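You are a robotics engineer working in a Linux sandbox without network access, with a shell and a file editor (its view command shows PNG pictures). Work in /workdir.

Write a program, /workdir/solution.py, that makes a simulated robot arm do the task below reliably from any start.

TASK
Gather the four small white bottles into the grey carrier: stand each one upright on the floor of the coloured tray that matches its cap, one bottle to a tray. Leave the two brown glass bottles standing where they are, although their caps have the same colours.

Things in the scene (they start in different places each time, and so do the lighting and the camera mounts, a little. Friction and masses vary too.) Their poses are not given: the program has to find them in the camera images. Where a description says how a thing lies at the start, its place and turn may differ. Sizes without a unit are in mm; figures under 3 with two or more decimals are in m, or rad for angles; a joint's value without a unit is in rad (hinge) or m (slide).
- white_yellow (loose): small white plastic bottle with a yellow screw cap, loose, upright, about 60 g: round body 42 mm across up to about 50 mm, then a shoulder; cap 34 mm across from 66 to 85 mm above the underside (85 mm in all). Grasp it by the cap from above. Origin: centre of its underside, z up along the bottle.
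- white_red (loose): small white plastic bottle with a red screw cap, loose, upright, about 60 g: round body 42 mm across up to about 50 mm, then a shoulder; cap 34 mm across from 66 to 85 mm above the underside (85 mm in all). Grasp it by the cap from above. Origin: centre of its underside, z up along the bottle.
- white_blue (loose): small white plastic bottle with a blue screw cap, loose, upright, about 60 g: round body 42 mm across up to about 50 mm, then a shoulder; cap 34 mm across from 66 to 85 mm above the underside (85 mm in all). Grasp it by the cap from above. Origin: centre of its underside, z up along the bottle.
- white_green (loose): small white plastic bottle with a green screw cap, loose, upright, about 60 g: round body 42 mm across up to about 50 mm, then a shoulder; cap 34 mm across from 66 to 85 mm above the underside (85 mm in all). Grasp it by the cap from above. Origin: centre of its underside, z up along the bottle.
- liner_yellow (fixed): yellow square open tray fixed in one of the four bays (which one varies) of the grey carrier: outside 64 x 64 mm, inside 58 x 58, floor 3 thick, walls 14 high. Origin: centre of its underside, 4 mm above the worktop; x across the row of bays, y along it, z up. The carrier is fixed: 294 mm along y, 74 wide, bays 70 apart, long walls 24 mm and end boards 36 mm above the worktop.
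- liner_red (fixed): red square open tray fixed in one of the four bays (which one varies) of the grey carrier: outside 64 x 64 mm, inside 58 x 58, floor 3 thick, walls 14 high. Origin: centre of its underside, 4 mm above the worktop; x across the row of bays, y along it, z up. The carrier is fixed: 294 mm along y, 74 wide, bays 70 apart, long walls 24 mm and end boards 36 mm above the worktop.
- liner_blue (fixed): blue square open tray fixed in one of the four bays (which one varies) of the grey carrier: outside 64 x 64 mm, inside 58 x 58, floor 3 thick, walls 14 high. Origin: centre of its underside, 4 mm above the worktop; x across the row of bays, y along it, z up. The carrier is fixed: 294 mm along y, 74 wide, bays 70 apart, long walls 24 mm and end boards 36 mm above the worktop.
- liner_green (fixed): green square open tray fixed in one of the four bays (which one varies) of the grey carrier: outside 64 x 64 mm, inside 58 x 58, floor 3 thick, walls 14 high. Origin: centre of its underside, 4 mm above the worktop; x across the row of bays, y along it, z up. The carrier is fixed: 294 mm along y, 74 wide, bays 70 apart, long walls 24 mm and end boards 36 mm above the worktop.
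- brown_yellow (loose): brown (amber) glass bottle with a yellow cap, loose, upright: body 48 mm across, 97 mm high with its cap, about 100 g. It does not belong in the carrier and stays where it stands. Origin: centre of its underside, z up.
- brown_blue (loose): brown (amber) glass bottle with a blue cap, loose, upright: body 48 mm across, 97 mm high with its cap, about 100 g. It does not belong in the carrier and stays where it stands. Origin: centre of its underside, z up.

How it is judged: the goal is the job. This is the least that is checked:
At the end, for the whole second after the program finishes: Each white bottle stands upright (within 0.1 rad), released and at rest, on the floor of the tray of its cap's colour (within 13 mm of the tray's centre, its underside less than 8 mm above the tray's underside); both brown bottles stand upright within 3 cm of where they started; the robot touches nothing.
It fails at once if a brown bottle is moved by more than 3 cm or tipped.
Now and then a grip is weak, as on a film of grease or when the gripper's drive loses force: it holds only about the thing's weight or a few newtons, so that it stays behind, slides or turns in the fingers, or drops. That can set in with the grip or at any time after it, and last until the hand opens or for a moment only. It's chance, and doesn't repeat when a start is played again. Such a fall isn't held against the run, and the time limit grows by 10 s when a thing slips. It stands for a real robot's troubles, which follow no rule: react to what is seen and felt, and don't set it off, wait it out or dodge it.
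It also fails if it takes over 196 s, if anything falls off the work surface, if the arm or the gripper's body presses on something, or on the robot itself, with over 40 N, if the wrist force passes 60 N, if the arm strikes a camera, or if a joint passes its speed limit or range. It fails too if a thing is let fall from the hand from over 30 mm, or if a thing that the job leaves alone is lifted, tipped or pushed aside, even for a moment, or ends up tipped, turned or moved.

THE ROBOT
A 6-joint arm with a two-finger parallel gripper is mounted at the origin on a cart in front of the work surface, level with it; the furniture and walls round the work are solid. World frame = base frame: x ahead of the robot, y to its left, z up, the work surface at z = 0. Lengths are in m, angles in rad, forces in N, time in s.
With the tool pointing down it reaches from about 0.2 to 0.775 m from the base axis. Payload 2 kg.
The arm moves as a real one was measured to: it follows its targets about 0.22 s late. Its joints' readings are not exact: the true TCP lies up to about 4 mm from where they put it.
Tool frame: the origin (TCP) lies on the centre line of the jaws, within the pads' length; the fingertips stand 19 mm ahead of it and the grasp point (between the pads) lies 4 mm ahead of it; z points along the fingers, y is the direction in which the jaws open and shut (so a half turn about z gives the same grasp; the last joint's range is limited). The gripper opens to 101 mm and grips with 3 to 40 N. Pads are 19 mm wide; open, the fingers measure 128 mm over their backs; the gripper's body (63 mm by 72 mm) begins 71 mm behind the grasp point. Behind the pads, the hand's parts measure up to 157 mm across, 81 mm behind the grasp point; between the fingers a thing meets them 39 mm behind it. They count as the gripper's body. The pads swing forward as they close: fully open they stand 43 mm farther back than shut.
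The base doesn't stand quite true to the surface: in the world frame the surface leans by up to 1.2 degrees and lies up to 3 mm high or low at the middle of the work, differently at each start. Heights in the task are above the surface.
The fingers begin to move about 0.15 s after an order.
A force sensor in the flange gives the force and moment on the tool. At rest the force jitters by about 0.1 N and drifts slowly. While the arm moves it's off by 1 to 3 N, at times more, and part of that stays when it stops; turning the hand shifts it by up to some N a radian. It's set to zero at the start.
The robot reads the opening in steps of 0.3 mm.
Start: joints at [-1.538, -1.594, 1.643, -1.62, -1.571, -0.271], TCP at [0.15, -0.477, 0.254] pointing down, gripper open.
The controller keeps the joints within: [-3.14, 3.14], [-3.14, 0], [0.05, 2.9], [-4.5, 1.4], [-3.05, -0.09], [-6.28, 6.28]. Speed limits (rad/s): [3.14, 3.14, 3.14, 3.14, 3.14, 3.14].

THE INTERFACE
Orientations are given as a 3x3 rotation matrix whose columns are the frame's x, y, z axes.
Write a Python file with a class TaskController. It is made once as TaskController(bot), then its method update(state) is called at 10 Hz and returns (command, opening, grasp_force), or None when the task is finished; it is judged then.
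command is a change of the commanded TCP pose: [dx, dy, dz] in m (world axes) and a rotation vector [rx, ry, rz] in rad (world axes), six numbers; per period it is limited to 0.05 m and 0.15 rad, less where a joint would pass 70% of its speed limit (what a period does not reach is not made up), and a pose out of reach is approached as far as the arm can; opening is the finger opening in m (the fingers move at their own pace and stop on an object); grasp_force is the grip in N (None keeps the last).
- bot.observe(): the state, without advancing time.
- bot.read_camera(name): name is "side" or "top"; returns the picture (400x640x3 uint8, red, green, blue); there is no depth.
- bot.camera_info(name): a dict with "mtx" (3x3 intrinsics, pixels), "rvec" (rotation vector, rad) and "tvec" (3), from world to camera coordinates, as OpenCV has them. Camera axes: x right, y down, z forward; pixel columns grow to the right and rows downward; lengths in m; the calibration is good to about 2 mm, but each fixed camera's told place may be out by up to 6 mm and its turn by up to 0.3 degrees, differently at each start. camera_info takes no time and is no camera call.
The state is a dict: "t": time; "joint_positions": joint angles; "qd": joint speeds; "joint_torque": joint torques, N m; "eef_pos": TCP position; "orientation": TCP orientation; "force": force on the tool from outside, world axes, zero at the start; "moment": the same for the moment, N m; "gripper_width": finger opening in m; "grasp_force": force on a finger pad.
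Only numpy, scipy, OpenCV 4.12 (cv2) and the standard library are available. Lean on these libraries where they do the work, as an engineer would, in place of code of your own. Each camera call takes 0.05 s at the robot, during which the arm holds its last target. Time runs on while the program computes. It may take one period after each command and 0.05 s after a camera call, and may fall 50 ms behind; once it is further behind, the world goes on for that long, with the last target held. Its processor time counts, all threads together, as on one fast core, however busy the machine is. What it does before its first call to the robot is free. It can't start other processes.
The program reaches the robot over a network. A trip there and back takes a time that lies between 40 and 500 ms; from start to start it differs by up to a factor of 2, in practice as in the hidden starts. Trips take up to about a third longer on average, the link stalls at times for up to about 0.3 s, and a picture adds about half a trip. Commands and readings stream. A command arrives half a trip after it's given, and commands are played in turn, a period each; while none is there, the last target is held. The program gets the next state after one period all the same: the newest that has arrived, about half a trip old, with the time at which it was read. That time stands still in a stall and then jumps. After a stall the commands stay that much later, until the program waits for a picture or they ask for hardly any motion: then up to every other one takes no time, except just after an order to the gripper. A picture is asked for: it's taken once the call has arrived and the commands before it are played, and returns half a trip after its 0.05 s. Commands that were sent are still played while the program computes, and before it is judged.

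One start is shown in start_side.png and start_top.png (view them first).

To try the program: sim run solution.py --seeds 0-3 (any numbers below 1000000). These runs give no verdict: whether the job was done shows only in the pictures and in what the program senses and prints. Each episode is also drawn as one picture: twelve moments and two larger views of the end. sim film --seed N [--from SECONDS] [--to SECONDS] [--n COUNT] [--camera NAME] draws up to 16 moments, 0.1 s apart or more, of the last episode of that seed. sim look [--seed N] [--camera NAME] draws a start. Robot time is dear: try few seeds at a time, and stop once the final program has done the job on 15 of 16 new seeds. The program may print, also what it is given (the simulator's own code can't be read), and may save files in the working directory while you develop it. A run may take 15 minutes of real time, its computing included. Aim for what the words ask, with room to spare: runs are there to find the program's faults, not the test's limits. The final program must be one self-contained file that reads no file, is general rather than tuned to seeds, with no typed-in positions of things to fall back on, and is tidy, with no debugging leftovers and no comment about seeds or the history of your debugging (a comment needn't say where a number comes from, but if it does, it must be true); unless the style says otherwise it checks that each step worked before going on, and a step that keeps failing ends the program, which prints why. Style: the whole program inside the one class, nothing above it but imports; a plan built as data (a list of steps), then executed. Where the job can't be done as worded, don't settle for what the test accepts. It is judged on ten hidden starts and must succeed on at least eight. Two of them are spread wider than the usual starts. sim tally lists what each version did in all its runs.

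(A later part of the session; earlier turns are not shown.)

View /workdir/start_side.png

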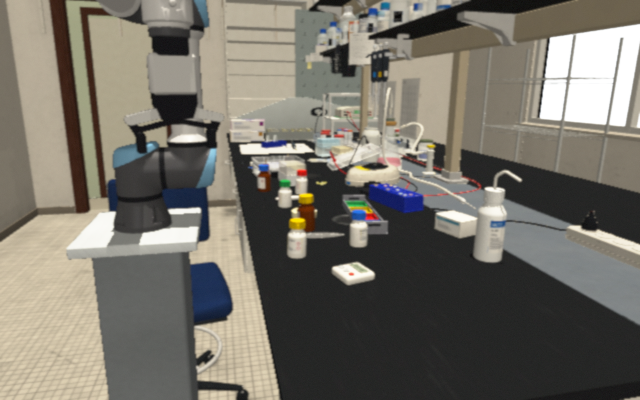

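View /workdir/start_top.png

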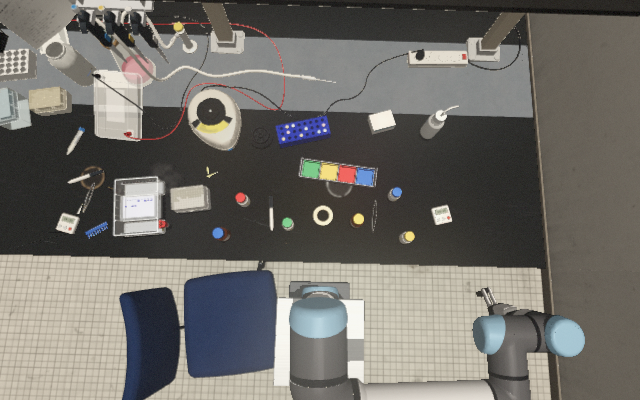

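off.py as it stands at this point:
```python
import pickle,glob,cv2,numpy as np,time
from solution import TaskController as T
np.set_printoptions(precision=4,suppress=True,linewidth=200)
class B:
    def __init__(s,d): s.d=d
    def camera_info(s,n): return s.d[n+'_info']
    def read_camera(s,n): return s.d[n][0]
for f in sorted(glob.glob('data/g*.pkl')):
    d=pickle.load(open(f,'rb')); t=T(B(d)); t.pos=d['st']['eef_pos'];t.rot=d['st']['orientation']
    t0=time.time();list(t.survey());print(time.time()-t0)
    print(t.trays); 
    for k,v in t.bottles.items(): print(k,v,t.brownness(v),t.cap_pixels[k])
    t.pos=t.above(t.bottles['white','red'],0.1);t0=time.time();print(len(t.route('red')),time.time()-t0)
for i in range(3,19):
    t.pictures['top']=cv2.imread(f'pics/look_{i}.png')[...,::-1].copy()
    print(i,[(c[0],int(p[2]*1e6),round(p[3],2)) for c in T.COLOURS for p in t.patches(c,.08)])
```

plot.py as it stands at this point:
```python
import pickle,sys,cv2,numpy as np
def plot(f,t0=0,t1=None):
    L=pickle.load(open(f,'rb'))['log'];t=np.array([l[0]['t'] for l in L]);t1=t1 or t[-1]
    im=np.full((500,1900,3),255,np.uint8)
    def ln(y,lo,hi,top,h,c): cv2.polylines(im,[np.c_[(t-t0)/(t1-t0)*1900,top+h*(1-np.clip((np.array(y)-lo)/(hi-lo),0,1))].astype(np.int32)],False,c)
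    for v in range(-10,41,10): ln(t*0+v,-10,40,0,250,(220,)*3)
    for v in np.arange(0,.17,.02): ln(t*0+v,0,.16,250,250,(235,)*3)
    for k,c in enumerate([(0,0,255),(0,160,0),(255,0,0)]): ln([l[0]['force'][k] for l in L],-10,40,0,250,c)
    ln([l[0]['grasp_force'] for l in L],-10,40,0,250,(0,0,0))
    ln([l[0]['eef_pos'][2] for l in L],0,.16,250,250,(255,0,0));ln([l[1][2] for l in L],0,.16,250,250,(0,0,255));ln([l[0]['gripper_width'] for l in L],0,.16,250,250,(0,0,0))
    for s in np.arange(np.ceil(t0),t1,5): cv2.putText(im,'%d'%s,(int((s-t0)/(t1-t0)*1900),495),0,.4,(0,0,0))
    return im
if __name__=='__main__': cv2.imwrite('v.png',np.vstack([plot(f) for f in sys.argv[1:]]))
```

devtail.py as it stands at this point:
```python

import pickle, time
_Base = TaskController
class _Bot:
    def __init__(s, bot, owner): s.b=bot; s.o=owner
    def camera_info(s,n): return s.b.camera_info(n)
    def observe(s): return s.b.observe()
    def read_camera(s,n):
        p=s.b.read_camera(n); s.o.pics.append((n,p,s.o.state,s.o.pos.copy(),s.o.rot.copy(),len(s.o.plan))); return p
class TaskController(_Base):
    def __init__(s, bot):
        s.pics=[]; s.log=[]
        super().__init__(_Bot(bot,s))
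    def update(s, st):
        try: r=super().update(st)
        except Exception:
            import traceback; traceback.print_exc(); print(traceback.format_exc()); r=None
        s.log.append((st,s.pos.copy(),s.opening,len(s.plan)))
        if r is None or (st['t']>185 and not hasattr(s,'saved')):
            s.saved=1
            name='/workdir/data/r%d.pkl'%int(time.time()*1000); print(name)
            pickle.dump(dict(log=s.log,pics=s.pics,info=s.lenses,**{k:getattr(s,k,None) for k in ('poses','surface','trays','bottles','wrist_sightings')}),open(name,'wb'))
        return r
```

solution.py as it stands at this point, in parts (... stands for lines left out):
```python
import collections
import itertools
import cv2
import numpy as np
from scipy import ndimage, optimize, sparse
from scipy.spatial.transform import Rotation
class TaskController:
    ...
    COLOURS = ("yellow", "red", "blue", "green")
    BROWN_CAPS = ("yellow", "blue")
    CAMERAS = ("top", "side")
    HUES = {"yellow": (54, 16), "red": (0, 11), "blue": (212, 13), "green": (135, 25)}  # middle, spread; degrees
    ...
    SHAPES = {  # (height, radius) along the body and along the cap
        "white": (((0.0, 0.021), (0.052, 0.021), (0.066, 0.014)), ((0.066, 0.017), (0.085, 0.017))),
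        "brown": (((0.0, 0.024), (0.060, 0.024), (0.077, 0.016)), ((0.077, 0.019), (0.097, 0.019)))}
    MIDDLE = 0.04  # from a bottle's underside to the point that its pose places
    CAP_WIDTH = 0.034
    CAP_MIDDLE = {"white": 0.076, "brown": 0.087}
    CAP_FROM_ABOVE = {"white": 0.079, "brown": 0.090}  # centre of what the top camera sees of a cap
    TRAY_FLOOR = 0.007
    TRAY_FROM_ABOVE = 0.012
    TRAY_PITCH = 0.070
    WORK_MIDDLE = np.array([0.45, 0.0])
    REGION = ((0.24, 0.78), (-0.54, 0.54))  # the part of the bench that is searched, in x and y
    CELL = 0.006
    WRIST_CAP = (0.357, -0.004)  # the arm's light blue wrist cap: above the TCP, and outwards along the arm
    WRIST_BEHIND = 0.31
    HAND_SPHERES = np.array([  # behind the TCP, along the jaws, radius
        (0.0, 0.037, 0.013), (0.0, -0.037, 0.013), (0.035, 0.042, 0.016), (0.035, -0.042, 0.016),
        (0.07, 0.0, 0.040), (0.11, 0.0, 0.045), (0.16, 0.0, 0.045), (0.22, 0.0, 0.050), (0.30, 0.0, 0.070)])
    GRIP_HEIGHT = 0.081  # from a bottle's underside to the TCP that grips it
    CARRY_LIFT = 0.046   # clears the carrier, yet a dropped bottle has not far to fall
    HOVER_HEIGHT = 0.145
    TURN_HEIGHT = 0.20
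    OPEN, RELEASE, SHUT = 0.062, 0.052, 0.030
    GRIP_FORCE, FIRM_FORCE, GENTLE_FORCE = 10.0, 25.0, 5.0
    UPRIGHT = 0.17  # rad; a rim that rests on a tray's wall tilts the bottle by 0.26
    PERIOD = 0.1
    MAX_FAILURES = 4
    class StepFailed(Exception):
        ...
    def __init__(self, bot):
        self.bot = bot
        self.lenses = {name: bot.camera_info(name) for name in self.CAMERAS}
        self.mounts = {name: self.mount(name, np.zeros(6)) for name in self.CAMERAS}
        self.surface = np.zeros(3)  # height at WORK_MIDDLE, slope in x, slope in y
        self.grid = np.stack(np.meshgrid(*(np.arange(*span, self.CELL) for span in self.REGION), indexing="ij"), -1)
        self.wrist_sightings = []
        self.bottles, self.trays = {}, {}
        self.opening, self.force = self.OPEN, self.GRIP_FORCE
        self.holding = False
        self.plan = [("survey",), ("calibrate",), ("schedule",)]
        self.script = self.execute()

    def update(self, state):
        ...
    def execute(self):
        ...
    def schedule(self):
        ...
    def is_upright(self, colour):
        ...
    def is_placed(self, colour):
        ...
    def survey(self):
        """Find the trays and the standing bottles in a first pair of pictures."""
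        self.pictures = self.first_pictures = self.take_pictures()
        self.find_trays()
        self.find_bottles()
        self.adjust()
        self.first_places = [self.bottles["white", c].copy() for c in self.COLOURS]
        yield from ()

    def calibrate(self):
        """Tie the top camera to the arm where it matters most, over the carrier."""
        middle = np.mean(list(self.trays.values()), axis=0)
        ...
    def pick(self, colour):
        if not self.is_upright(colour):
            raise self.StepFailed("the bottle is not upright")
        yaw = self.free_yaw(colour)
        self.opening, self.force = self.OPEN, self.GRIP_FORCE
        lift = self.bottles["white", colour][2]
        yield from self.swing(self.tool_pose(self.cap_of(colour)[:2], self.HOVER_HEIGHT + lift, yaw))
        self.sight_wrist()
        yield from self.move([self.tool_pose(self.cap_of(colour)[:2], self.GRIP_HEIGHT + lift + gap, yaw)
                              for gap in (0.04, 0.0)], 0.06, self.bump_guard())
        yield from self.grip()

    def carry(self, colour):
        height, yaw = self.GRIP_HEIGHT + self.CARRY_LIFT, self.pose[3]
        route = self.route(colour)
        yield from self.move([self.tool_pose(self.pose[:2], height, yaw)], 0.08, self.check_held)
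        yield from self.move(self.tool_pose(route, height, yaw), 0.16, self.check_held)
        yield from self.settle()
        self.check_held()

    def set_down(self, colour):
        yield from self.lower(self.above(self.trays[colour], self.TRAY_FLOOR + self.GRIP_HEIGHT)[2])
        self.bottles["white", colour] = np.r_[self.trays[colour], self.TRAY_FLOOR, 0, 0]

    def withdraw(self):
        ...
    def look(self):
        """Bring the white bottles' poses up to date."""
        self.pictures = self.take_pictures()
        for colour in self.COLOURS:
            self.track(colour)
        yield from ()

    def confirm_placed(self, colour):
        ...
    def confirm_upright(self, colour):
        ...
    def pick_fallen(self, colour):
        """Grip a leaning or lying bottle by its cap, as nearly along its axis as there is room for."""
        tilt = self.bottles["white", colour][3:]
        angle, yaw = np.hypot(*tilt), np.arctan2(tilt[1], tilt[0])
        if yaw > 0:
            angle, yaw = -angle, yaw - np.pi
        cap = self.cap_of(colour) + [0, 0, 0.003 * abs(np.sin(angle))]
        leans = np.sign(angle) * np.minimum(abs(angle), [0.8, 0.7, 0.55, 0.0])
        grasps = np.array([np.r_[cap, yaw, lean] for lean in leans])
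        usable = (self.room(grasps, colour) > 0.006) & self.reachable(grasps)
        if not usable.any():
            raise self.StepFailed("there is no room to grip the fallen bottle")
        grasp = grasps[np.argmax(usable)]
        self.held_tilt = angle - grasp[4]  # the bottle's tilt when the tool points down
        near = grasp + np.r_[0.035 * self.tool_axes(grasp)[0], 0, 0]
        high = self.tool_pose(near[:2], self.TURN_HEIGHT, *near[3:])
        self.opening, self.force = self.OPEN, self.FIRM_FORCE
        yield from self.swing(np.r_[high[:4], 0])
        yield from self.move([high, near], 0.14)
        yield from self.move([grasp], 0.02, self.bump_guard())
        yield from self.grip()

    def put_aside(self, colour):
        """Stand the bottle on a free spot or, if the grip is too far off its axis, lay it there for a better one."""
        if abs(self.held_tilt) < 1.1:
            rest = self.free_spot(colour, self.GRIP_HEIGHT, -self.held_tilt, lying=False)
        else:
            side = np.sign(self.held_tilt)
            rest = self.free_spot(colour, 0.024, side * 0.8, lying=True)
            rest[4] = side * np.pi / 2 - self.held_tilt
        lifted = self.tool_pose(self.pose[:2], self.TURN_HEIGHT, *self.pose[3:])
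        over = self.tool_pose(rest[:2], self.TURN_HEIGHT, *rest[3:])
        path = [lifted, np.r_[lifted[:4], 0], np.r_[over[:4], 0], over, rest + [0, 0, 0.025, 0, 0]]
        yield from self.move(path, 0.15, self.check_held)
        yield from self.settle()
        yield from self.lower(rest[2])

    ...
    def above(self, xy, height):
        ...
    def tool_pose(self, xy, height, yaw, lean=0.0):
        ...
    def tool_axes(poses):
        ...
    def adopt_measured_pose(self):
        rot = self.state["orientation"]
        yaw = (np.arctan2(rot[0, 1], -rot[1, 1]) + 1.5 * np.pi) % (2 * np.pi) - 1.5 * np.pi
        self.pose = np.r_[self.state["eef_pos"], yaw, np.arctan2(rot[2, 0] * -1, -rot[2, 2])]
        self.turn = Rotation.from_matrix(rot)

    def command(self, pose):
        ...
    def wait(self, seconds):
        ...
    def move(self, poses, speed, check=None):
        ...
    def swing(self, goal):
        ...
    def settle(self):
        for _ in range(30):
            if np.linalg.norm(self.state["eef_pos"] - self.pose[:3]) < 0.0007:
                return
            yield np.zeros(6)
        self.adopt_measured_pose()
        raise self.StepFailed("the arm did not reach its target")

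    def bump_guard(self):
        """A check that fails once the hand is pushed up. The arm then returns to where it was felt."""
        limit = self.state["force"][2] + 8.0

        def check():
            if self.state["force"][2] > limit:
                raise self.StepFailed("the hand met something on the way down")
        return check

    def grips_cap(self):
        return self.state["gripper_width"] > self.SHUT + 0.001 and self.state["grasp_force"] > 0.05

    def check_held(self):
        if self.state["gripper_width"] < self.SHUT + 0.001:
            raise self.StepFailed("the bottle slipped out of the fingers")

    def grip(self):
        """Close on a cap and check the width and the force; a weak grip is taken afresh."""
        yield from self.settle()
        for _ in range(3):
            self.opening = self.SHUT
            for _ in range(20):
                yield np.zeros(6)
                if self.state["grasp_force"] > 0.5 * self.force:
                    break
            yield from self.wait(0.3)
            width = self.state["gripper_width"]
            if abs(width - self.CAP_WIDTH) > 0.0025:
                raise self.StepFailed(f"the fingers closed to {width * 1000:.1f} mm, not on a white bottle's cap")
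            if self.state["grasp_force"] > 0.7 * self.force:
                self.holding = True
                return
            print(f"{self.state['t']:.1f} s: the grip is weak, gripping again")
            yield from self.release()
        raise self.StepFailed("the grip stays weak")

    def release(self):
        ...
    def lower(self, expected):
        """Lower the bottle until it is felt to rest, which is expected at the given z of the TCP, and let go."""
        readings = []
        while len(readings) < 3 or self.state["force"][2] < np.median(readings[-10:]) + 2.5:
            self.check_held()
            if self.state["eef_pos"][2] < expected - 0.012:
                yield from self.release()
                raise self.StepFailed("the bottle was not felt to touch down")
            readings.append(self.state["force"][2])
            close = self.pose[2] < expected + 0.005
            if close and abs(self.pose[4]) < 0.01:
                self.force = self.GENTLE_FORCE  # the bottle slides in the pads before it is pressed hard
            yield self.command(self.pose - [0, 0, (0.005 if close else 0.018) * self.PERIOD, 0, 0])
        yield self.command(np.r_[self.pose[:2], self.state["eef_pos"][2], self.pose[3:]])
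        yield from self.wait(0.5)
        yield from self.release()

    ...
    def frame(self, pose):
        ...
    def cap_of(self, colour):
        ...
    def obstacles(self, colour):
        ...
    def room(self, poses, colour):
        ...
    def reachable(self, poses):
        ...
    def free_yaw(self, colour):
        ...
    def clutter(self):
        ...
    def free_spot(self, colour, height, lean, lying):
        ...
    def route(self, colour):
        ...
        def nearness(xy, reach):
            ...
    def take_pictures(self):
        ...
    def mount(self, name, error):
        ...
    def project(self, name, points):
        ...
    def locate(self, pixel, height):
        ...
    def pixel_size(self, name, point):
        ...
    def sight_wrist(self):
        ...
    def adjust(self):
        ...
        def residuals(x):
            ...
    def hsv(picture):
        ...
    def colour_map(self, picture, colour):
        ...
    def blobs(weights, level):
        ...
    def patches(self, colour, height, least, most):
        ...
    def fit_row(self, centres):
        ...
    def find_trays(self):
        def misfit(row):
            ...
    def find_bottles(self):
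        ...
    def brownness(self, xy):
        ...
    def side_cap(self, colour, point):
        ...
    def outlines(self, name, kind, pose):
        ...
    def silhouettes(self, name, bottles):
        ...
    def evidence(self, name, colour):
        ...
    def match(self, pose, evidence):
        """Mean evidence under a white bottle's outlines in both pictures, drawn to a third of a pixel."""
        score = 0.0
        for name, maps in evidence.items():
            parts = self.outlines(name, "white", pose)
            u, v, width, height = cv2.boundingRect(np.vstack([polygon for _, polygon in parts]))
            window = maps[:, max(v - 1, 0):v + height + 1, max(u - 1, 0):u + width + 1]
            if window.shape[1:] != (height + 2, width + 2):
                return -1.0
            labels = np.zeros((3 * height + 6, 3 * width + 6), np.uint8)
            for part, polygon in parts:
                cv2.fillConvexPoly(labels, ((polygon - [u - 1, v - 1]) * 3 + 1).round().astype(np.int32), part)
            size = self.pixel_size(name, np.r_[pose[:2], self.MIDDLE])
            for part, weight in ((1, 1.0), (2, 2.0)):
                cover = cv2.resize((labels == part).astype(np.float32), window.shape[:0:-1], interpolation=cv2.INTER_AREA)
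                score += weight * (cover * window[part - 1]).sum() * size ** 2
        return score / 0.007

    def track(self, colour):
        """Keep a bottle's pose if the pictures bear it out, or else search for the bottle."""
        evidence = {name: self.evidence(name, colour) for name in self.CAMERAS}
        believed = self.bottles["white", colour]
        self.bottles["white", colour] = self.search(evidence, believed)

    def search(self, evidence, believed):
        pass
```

```bash
cd /workdir; python3 - <<'E'
s=open('solution.py').read()
i=s.index('    def track(self')
s=s[:i]+'''    def track(self, colour):
        """Keep a bottle's pose if the pictures bear it out as before, or else fit it anew."""
        evidence = {name: self.evidence(name, colour) for name in self.CAMERAS}
        believed = self.bottles["white", colour]
        if self.match(believed, evidence) > 0.85 * self.best_match.get(colour, np.inf):
            return

        def cost(pose):
            """Of poses that look alike, the lower and the more plainly upright or lying is preferred."""
            return -self.match(pose, evidence) + 2 * abs(pose[2]) + 0.08 * abs(np.sin(2 * np.hypot(*pose[3:])))

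        def refine(pose):
            simplex = pose + np.vstack([np.zeros(5), np.diag([0.004, 0.004, 0.004, 0.12, 0.12])])
            return optimize.minimize(cost, pose, method="Nelder-Mead",
                                     options={"initial_simplex": simplex, "xatol": 0.01, "fatol": 0.002, "maxfev": 200})

        best = refine(believed)
        if -best.fun < 0.55 or np.linalg.norm(best.x[:2] - believed[:2]) > 0.008:
            x, y = self.likeliest_place(evidence["top"])
            bounds = [(x - 0.035, x + 0.035), (y - 0.035, y + 0.035), (0, 0.028), (-1.8, 1.8), (-1.8, 1.8)]
            found = optimize.differential_evolution(cost, bounds, popsize=10, maxiter=25, polish=False, rng=0)
            best = min(best, refine(found.x), key=lambda fit: fit.fun)
        score = self.match(best.x, evidence)
        if score < 0.2:
            raise self.StepFailed(f"the {colour} bottle is not seen")
        self.bottles["white", colour], self.best_match[colour] = best.x, score

    def likeliest_place(self, evidence):
        """Where the top picture shows a white body and a cap close together."""
        body, cap = (cv2.GaussianBlur(np.clip(part - 0.15, 0, 1), (0, 0), 7) for part in evidence)
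        u, v = np.moveaxis(self.project("top", self.above(self.grid, self.MIDDLE)), -1, 0)
        both = ndimage.map_coordinates((body + 0.01) * cap, [v, u], order=1)
        return self.grid[np.unravel_index(np.argmax(both), both.shape)]
'''
s=s.replace("        self.bottles, self.trays = {}, {}\n","        self.bottles, self.trays = {}, {}\n        self.best_match = {}  # how well each white bottle's pose matched the pictures when it was found\n")
s=s.replace('''for c in self.COLOURS]
        yield from ()

    def calibrate''','''for c in self.COLOURS]
        for colour, pose in zip(self.COLOURS, self.first_places):
            self.best_match[colour] = self.match(pose, {name: self.evidence(name, colour) for name in self.CAMERAS})
        yield from ()

    def calibrate''')
s=s.replace('''self.TRAY_FLOOR, 0, 0]
''','''self.TRAY_FLOOR, 0, 0]
''')
s=s.replace('''        yield from self.move([self.tool_pose(self.cap_of(colour)[:2], self.GRIP_HEIGHT + lift + gap''','''        self.best_match.pop(colour, None)
        yield from self.move([self.tool_pose(self.cap_of(colour)[:2], self.GRIP_HEIGHT + lift + gap''')
s=s.replace('''        yield from self.move([high, near], 0.14)
''','''        self.best_match.pop(colour, None)
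        yield from self.move([high, near], 0.14)
''')
s=s.replace("np.arctan2(rot[2, 0] * -1, -rot[2, 2])","np.arctan2(-rot[2, 0], -rot[2, 2])")
s=s.replace('''"""A check that fails once the hand is pushed up. The arm then returns to where it was felt."""''','''"""A check that fails once the hand is pushed up."""''')
open('solution.py','w').write(s)
E
cat > off.py <<'E'
import pickle,glob,cv2,numpy as np,time,sys
from solution import TaskController as T
np.set_printoptions(precision=3,suppress=True,linewidth=200)
class B:
    def __init__(s,d): s.d=d; s.q=[]
    def camera_info(s,n): return s.d['info'][n]
    def read_camera(s,n): return s.q.pop(0)
def draw(t):
    out=[]
    for n,box in (('top',(130,270,190,450)),('side',(145,285,230,430))):
        im=cv2.resize(t.pictures[n][box[0]:box[1],box[2]:box[3]],None,fx=4,fy=4,interpolation=cv2.INTER_CUBIC)
        for k,p in t.bottles.items():
            if k[0]=='white':
                for _,poly in t.outlines(n,k[0],p): cv2.polylines(im,[((poly-[box[2],box[0]])*4+1.5).round().astype(np.int32)],True,(255,0,255))
        out.append(im)
    return np.hstack(out)
rows=[]
for f in sorted(glob.glob('data/old/r*.pkl')):
    d=pickle.load(open(f,'rb'));b=B(d);t=T(b);P=d['pics']
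    b.q=[P[0][1],P[1][1]];t0=time.time();list(t.survey());print('survey',time.time()-t0,t.best_match)
    for n,p,st,pos,rot,_ in P[2:]:
        if n=='top' and pos[0]>.2: t.state=st;t.pose=np.r_[pos,0,0];b.q=[p];t.sight_wrist()
    order=sorted(t.COLOURS,key=lambda c:np.linalg.norm(t.bottles['white',c][:2]-t.trays[c]))
    looks=[(P[i-1][1],P[i][1]) for i in range(2,len(P)) if P[i][0]=='side']
    for c,l in zip(order,looks):
        t.bottles['white',c]=np.r_[t.trays[c],.007,0,0];t.best_match.pop(c);b.q=list(l);t0=time.time();list(t.look())
        print(c,round(time.time()-t0,2),{k:round(v,2) for k,v in t.best_match.items()})
        for k in order: print('   ',k,t.bottles['white',k]-np.r_[t.trays[k],0,0,0],t.is_placed(k))
    rows.append(draw(t))
cv2.imwrite('v.png',np.vstack(rows)[...,::-1])
E
python3 off.py | sed 's/np.float64//g'
```

View /workdir/v.png

```text
survey 0.941798210144043 {'yellow': (0.8826145811953722), 'red': (0.9148962343158199), 'blue': (0.9951991018114765), 'green': (0.8066447094622173)}
yellow 3.16 {'red': (0.91), 'blue': (0.77), 'green': (0.81), 'yellow': (0.95)}
    yellow [-0.085  0.003 -0.001 -1.439 -0.617] False
    green [-0.138 -0.187  0.     0.     0.   ] False
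    blue [-0.121 -0.224 -0.001  0.022  0.001] False
    red [-0.184  0.339  0.     0.     0.   ] False
green 2.96 {'red': (0.91), 'blue': (0.77), 'yellow': (0.95), 'green': (0.74)}
    yellow [-0.085  0.003 -0.001 -1.439 -0.617] False
    green [ 0.008 -0.003  0.005  0.071 -0.027] True
    blue [-0.121 -0.224 -0.001  0.022  0.001] False
    red [-0.184  0.339  0.     0.     0.   ] False
blue 2.84 {'red': (0.91), 'yellow': (0.95), 'green': (0.74), 'blue': (0.85)}
    yellow [-0.085  0.003 -0.001 -1.439 -0.617] False
    green [ 0.008 -0.003  0.005  0.071 -0.027] True
    blue [0.005 0.006 0.005 0.024 0.02 ] True
    red [-0.184  0.339  0.     0.     0.   ] False
red 5.14 {'yellow': (0.95), 'green': (0.47), 'blue': (0.85), 'red': (0.69)}
    yellow [-0.085  0.003 -0.001 -1.439 -0.617] False
    green [0.004 0.002 0.003 0.034 0.022] True
    blue [0.005 0.006 0.005 0.024 0.02 ] True
    red [ 0.     0.016  0.002 -0.131  0.589] False
survey 0.6115562915802002 {'yellow': (0.7427879694814344), 'red': (0.8139061782896104), 'blue': (1.0503074685487355), 'green': (0.5948497342574192)}
red 2.93 {'yellow': (0.74), 'blue': (1.05), 'green': (0.59), 'red': (0.91)}
    red [-0.119 -0.101  0.    -1.342  0.815] False
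    yellow [-0.171 -0.145  0.     0.     0.   ] False
    blue [-0.008 -0.325  0.     0.     0.   ] False
    green [0.037 0.393 0.    0.    0.   ] False
yellow 0.43 {'blue': (1.05), 'green': (0.59), 'red': (0.91), 'yellow': (0.83)}
    red [-0.119 -0.101  0.    -1.342  0.815] False
    yellow [ 0.008 -0.     0.005 -0.027  0.003] True
    blue [-0.008 -0.325  0.     0.     0.   ] False
    green [0.037 0.393 0.    0.    0.   ] False
blue 5.24 {'green': (0.59), 'red': (0.91), 'yellow': (0.42), 'blue': (0.36)}
    red [-0.119 -0.101  0.    -1.342  0.815] False
    yellow [ 0.008 -0.001  0.006 -0.022  0.014] True
    blue [ 0.005  0.007  0.009 -0.019  0.005] True
    green [0.037 0.393 0.    0.    0.   ] False
green 4.84 {'red': (0.91), 'yellow': (0.42), 'blue': (0.3), 'green': (0.66)}
    red [-0.119 -0.101  0.    -1.342  0.815] False
    yellow [ 0.008 -0.001  0.006 -0.022  0.014] True
    blue [0.006 0.007 0.002 0.002 0.01 ] True
    green [-0.005 -0.008  0.018 -0.354 -1.338] False
```

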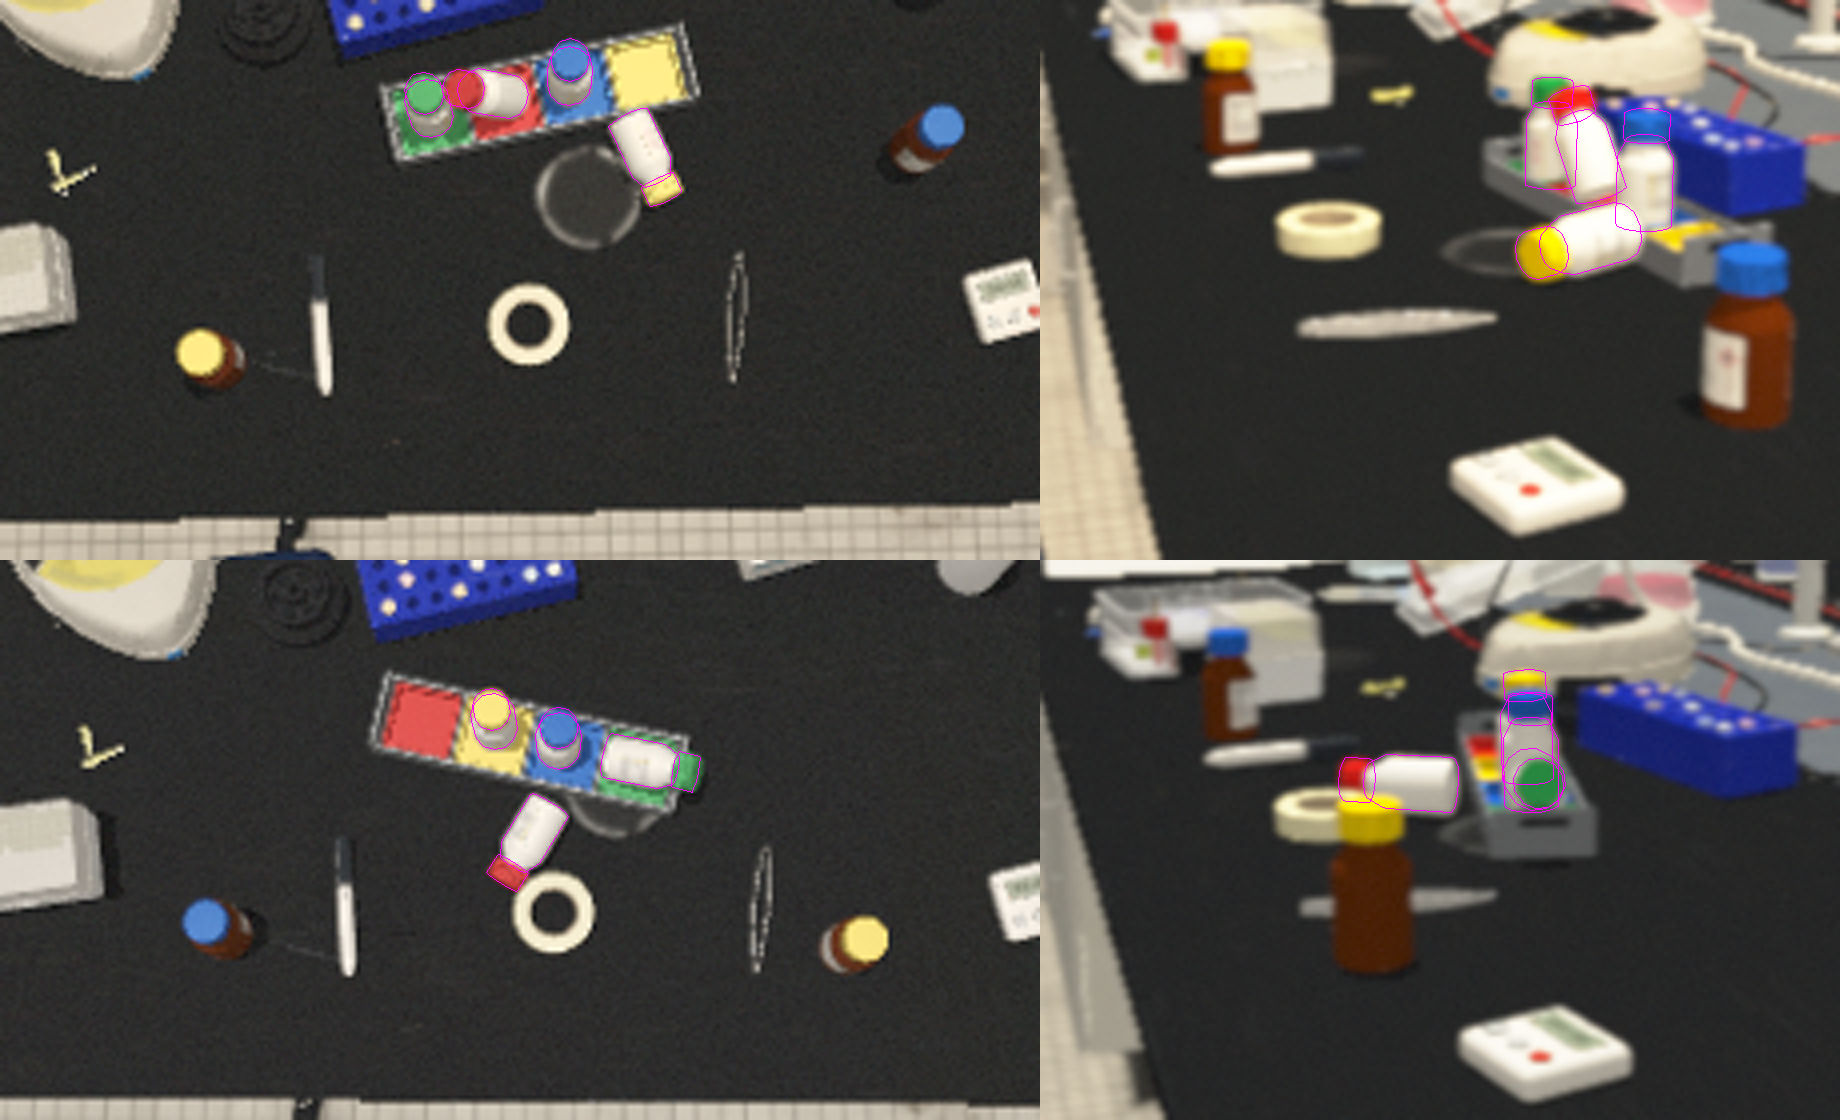

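```bash
cd /workdir; python3 - <<'E'
s=open('solution.py').read()
def rep(a,b,n=1):
    global s
    assert s.count(a)==n,(a,s.count(a)); s=s.replace(a,b)
rep("        self.best_match = {}  # how well each white bottle's pose matched the pictures when it was found\n","        self.in_doubt = set()  # colours of the bottles handled since they were last seen\n")
rep('''        for colour, pose in zip(self.COLOURS, self.first_places):
            self.best_match[colour] = self.match(pose, {name: self.evidence(name, colour) for name in self.CAMERAS})
''','')
rep("self.best_match.pop(colour, None)","self.in_doubt.add(colour)",2)
rep('''        self.pictures = self.take_pictures()
        for colour in self.COLOURS:
            self.track(colour)
''','''        before, self.pictures = self.pictures, self.take_pictures()
        changed = cv2.absdiff(before["top"], self.pictures["top"]).max(axis=2) > 40
        for colour in sorted(self.COLOURS, key=lambda c: c not in self.in_doubt):
            if changed[self.silhouettes("top", [("white", self.bottles["white", colour])])].mean() > 0.15:
                self.in_doubt.add(colour)
            if colour in self.in_doubt:
                self.track(colour)
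                self.in_doubt.remove(colour)
''')
rep('''        """Keep a bottle's pose if the pictures bear it out as before, or else fit it anew."""''','''        """Fit a white bottle's pose to the pictures: near where it is believed to be, or else anywhere."""''')
rep('''        if self.match(believed, evidence) > 0.85 * self.best_match.get(colour, np.inf):
            return
''','''        telling = {name: np.abs(maps) for name, maps in evidence.items()}

        def agreement(pose):
            return self.match(pose, evidence) / max(self.match(pose, telling), 0.35)
''')
rep("if -best.fun < 0.55 or","if agreement(best.x) < 0.7 or")
rep('''        score = self.match(best.x, evidence)
        if score < 0.2:''','''        if agreement(best.x) < 0.45:''')
rep('''self.bottles["white", colour], self.best_match[colour] = best.x, score''','''self.bottles["white", colour] = best.x
        print("TRACK", colour, (best.x - np.r_[self.trays[colour], 0, 0, 0]).round(3), round(agreement(best.x), 2), round(-best.fun, 2))''')
rep('''        """Mean evidence under a white bottle's outlines in both pictures, drawn to a third of a pixel."""''','''        """Evidence under a white bottle's outlines in both pictures; about 1 for a bottle in full view."""''')
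rep('''        yield from self.move([self.tool_pose(self.cap_of(colour)[:2], self.GRIP_HEIGHT + lift + gap, yaw)
                              for gap in (0.04, 0.0)], 0.06, self.bump_guard())
''','''        yield from self.approach([self.tool_pose(self.cap_of(colour)[:2], self.GRIP_HEIGHT + lift + gap, yaw)
                                  for gap in (0.04, 0.0)], 0.06)
''')
rep("yield from self.move([grasp], 0.02, self.bump_guard())","yield from self.settle()\n        yield from self.approach([grasp], 0.015)")
i=s.index("    def bump_guard");j=s.index("    def grips_cap")
s=s[:i]+'''    def ease_off(self):
        """The command that takes a slowly moving hand back to where it was last read to be."""
        return self.command(np.r_[self.state["eef_pos"], self.pose[3:]])

    def approach(self, poses, speed):
        """Move down to a grip, unless the hand is pushed up on the way."""
        limit = self.state["force"][2] + 7.0
        for command in itertools.chain(self.move(poses, speed), self.settle()):
            yield command
            if self.state["force"][2] > limit:
                yield self.ease_off()
                raise self.StepFailed("the hand met something on the way down")

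'''+s[j:]
rep('''        yield from self.settle()
        for _ in range(3):''','''        for _ in range(3):''')
rep('''    def grips_cap(self):
        return self.state["gripper_width"] > self.SHUT + 0.001 and self.state["grasp_force"] > 0.05

    def check_held(self):
        if self.state["gripper_width"] < self.SHUT + 0.001:
''','''    def grips_cap(self):
        return self.state["gripper_width"] > self.SHUT + 0.001

    def check_held(self):
        if not self.grips_cap():
''')
rep('''            self.check_held()
            if self.state["eef_pos"][2] < expected''','''            if not self.grips_cap():
                yield self.ease_off()
                raise self.StepFailed("the bottle slipped out of the fingers")
            if self.state["eef_pos"][2] < expected''')
rep('''        yield self.command(np.r_[self.pose[:2], self.state["eef_pos"][2], self.pose[3:]])
''','''        print("CONTACT", round(self.state["eef_pos"][2] - expected, 4))
        yield self.ease_off()
''')
open('solution.py','w').write(s)
o=open('off.py').read().replace(",t.best_match)",")").replace("t.best_match.pop(c)","t.in_doubt.add(c)").replace(",{k:round(v,2) for k,v in t.best_match.items()}","").replace("        for k in order: print","        #")
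open('off.py','w').write(o)
d=open('devtail.py').read().replace("s.o.pos.copy(),s.o.rot.copy()","s.o.pose[:3].copy(),s.o.pose.copy()").replace("s.pos.copy()","s.pose.copy()").replace("'poses'","'mounts'")
open('devtail.py','w').write(d)
E
python3 off.py;  cat solution.py devtail.py > dev.py; time sim run dev.py --seeds 0-3; python3 plot.py data/r*.pkl
```

View /workdir/v.png

```text
survey 0.503481388092041
TRACK yellow [-0.085  0.003 -0.001 -1.439 -0.617] 0.95 0.95
yellow 2.52
TRACK green [ 0.008 -0.003  0.005  0.071 -0.027] 0.7 0.72
green 2.72
TRACK blue [0.005 0.006 0.005 0.024 0.02 ] 0.86 0.84
blue 2.83
TRACK red [ 0.     0.016  0.002 -0.131  0.589] 0.84 0.61
TRACK green [0.004 0.002 0.003 0.034 0.022] 0.62 0.46
red 5.31
survey 0.34263038635253906
TRACK red [-0.119 -0.101  0.    -1.342  0.815] 0.95 0.91
red 2.73
TRACK yellow [ 0.008 -0.     0.005 -0.027  0.003] 0.87 0.82
yellow 0.25
TRACK blue [ 0.005  0.007  0.008 -0.013 -0.003] 0.79 0.34
blue 2.5
TRACK green [-0.005 -0.009  0.016 -0.354 -1.294] 0.91 0.59
green 2.61
seed 0: ran (100.58 s, 1.18 s of it while the program computed)
  peaks (forces smoothed over 0.04 s; joint_speed as a share of its limit): {'wrist_N': 25.07, 'joint_speed': 0.29}
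  printed:
    11.6 s: the grip is weak, gripping again
    CONTACT 0.0002
    TRACK red [-0.002 -0.001  0.005 -0.016 -0.008] 0.72 0.63
    CONTACT -0.0011
    TRACK yellow [-0.001  0.     0.005 -0.004 -0.007] 0.73 0.35
    CONTACT -0.0108
    TRACK blue [-0.     0.001  0.002 -0.011 -0.006] 0.68 0.3
    CONTACT 0.001
    TRACK green [-0.002  0.001  0.006  0.01  -0.059] 0.47 0.2
    97.0 s: all four bottles are seen standing in their trays.
    /workdir/data/r1799217384527.pkl
seed 1: ran (91.18 s, 0.67 s of it while the program computed)
  peaks (forces smoothed over 0.04 s; joint_speed as a share of its limit): {'wrist_N': 14.46, 'joint_speed': 0.27}
  printed:
    CONTACT -0.0013
    TRACK yellow [-0.     0.     0.004  0.004  0.018] 0.9 0.83
    CONTACT -0.0014
    TRACK green [-0.001  0.002  0.004  0.061 -0.015] 0.69 0.66
    CONTACT -0.0111
    TRACK blue [0.    0.001 0.006 0.018 0.029] 0.84 0.8
    CONTACT -0.0019
    TRACK red [-0.001 -0.001  0.006  0.019 -0.029] 0.85 0.73
    88.7 s: all four bottles are seen standing in their trays.
    /workdir/data/r1799217355165.pkl
seed 2: ran (89.58 s, 0.51 s of it while the program computed)
  peaks (forces smoothed over 0.04 s; joint_speed as a share of its limit): {'wrist_N': 13.58, 'joint_speed': 0.28}
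  printed:
    CONTACT -0.0001
    TRACK green [-0.     0.     0.007  0.001 -0.009] 0.71 0.62
    CONTACT 0.0006
    TRACK blue [-0.001  0.002  0.007  0.017 -0.005] 0.72 0.64
    49.9 s: the grip is weak, gripping again
    CONTACT -0.0006
    TRACK red [-0.001  0.     0.007 -0.021 -0.049] 0.74 0.3
    CONTACT 0.0002
    TRACK yellow [-0.001  0.002  0.008 -0.001  0.001] 0.84 0.33
    87.3 s: all four bottles are seen standing in their trays.
    /workdir/data/r1799217302056.pkl
seed 3: ran (89.75 s, 0.63 s of it while the program computed)
  peaks (forces smoothed over 0.04 s; joint_speed as a share of its limit): {'wrist_N': 12.56, 'joint_speed': 0.3}
  printed:
    CONTACT -0.0077
    TRACK blue [-0.003 -0.     0.006  0.02   0.032] 0.71 0.65
    CONTACT 0.0015
    TRACK green [-0.005  0.001  0.008 -0.025 -0.002] 0.8 0.7
    CONTACT 0.0025
    TRACK red [-0.001  0.     0.005 -0.006  0.042] 0.7 0.54
    71.7 s: the grip is weak, gripping again
    CONTACT 0.0008
    TRACK yellow [-0.004 -0.001  0.006 -0.049 -0.041] 0.79 0.35
    87.4 s: all four bottles are seen standing in their trays.
    /workdir/data/r1799217332593.pkl
seed 0 drawn, picture: /workdir/pics/film_13_0.png
seed 1 drawn, picture: /workdir/pics/film_13_1.png
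seed 2 drawn, picture: /workdir/pics/film_13_2.png
seed 3 drawn, picture: /workdir/pics/film_13_3.png
4 run

real	5m34.930s
user	0m0.067s
sys	0m0.016s
```

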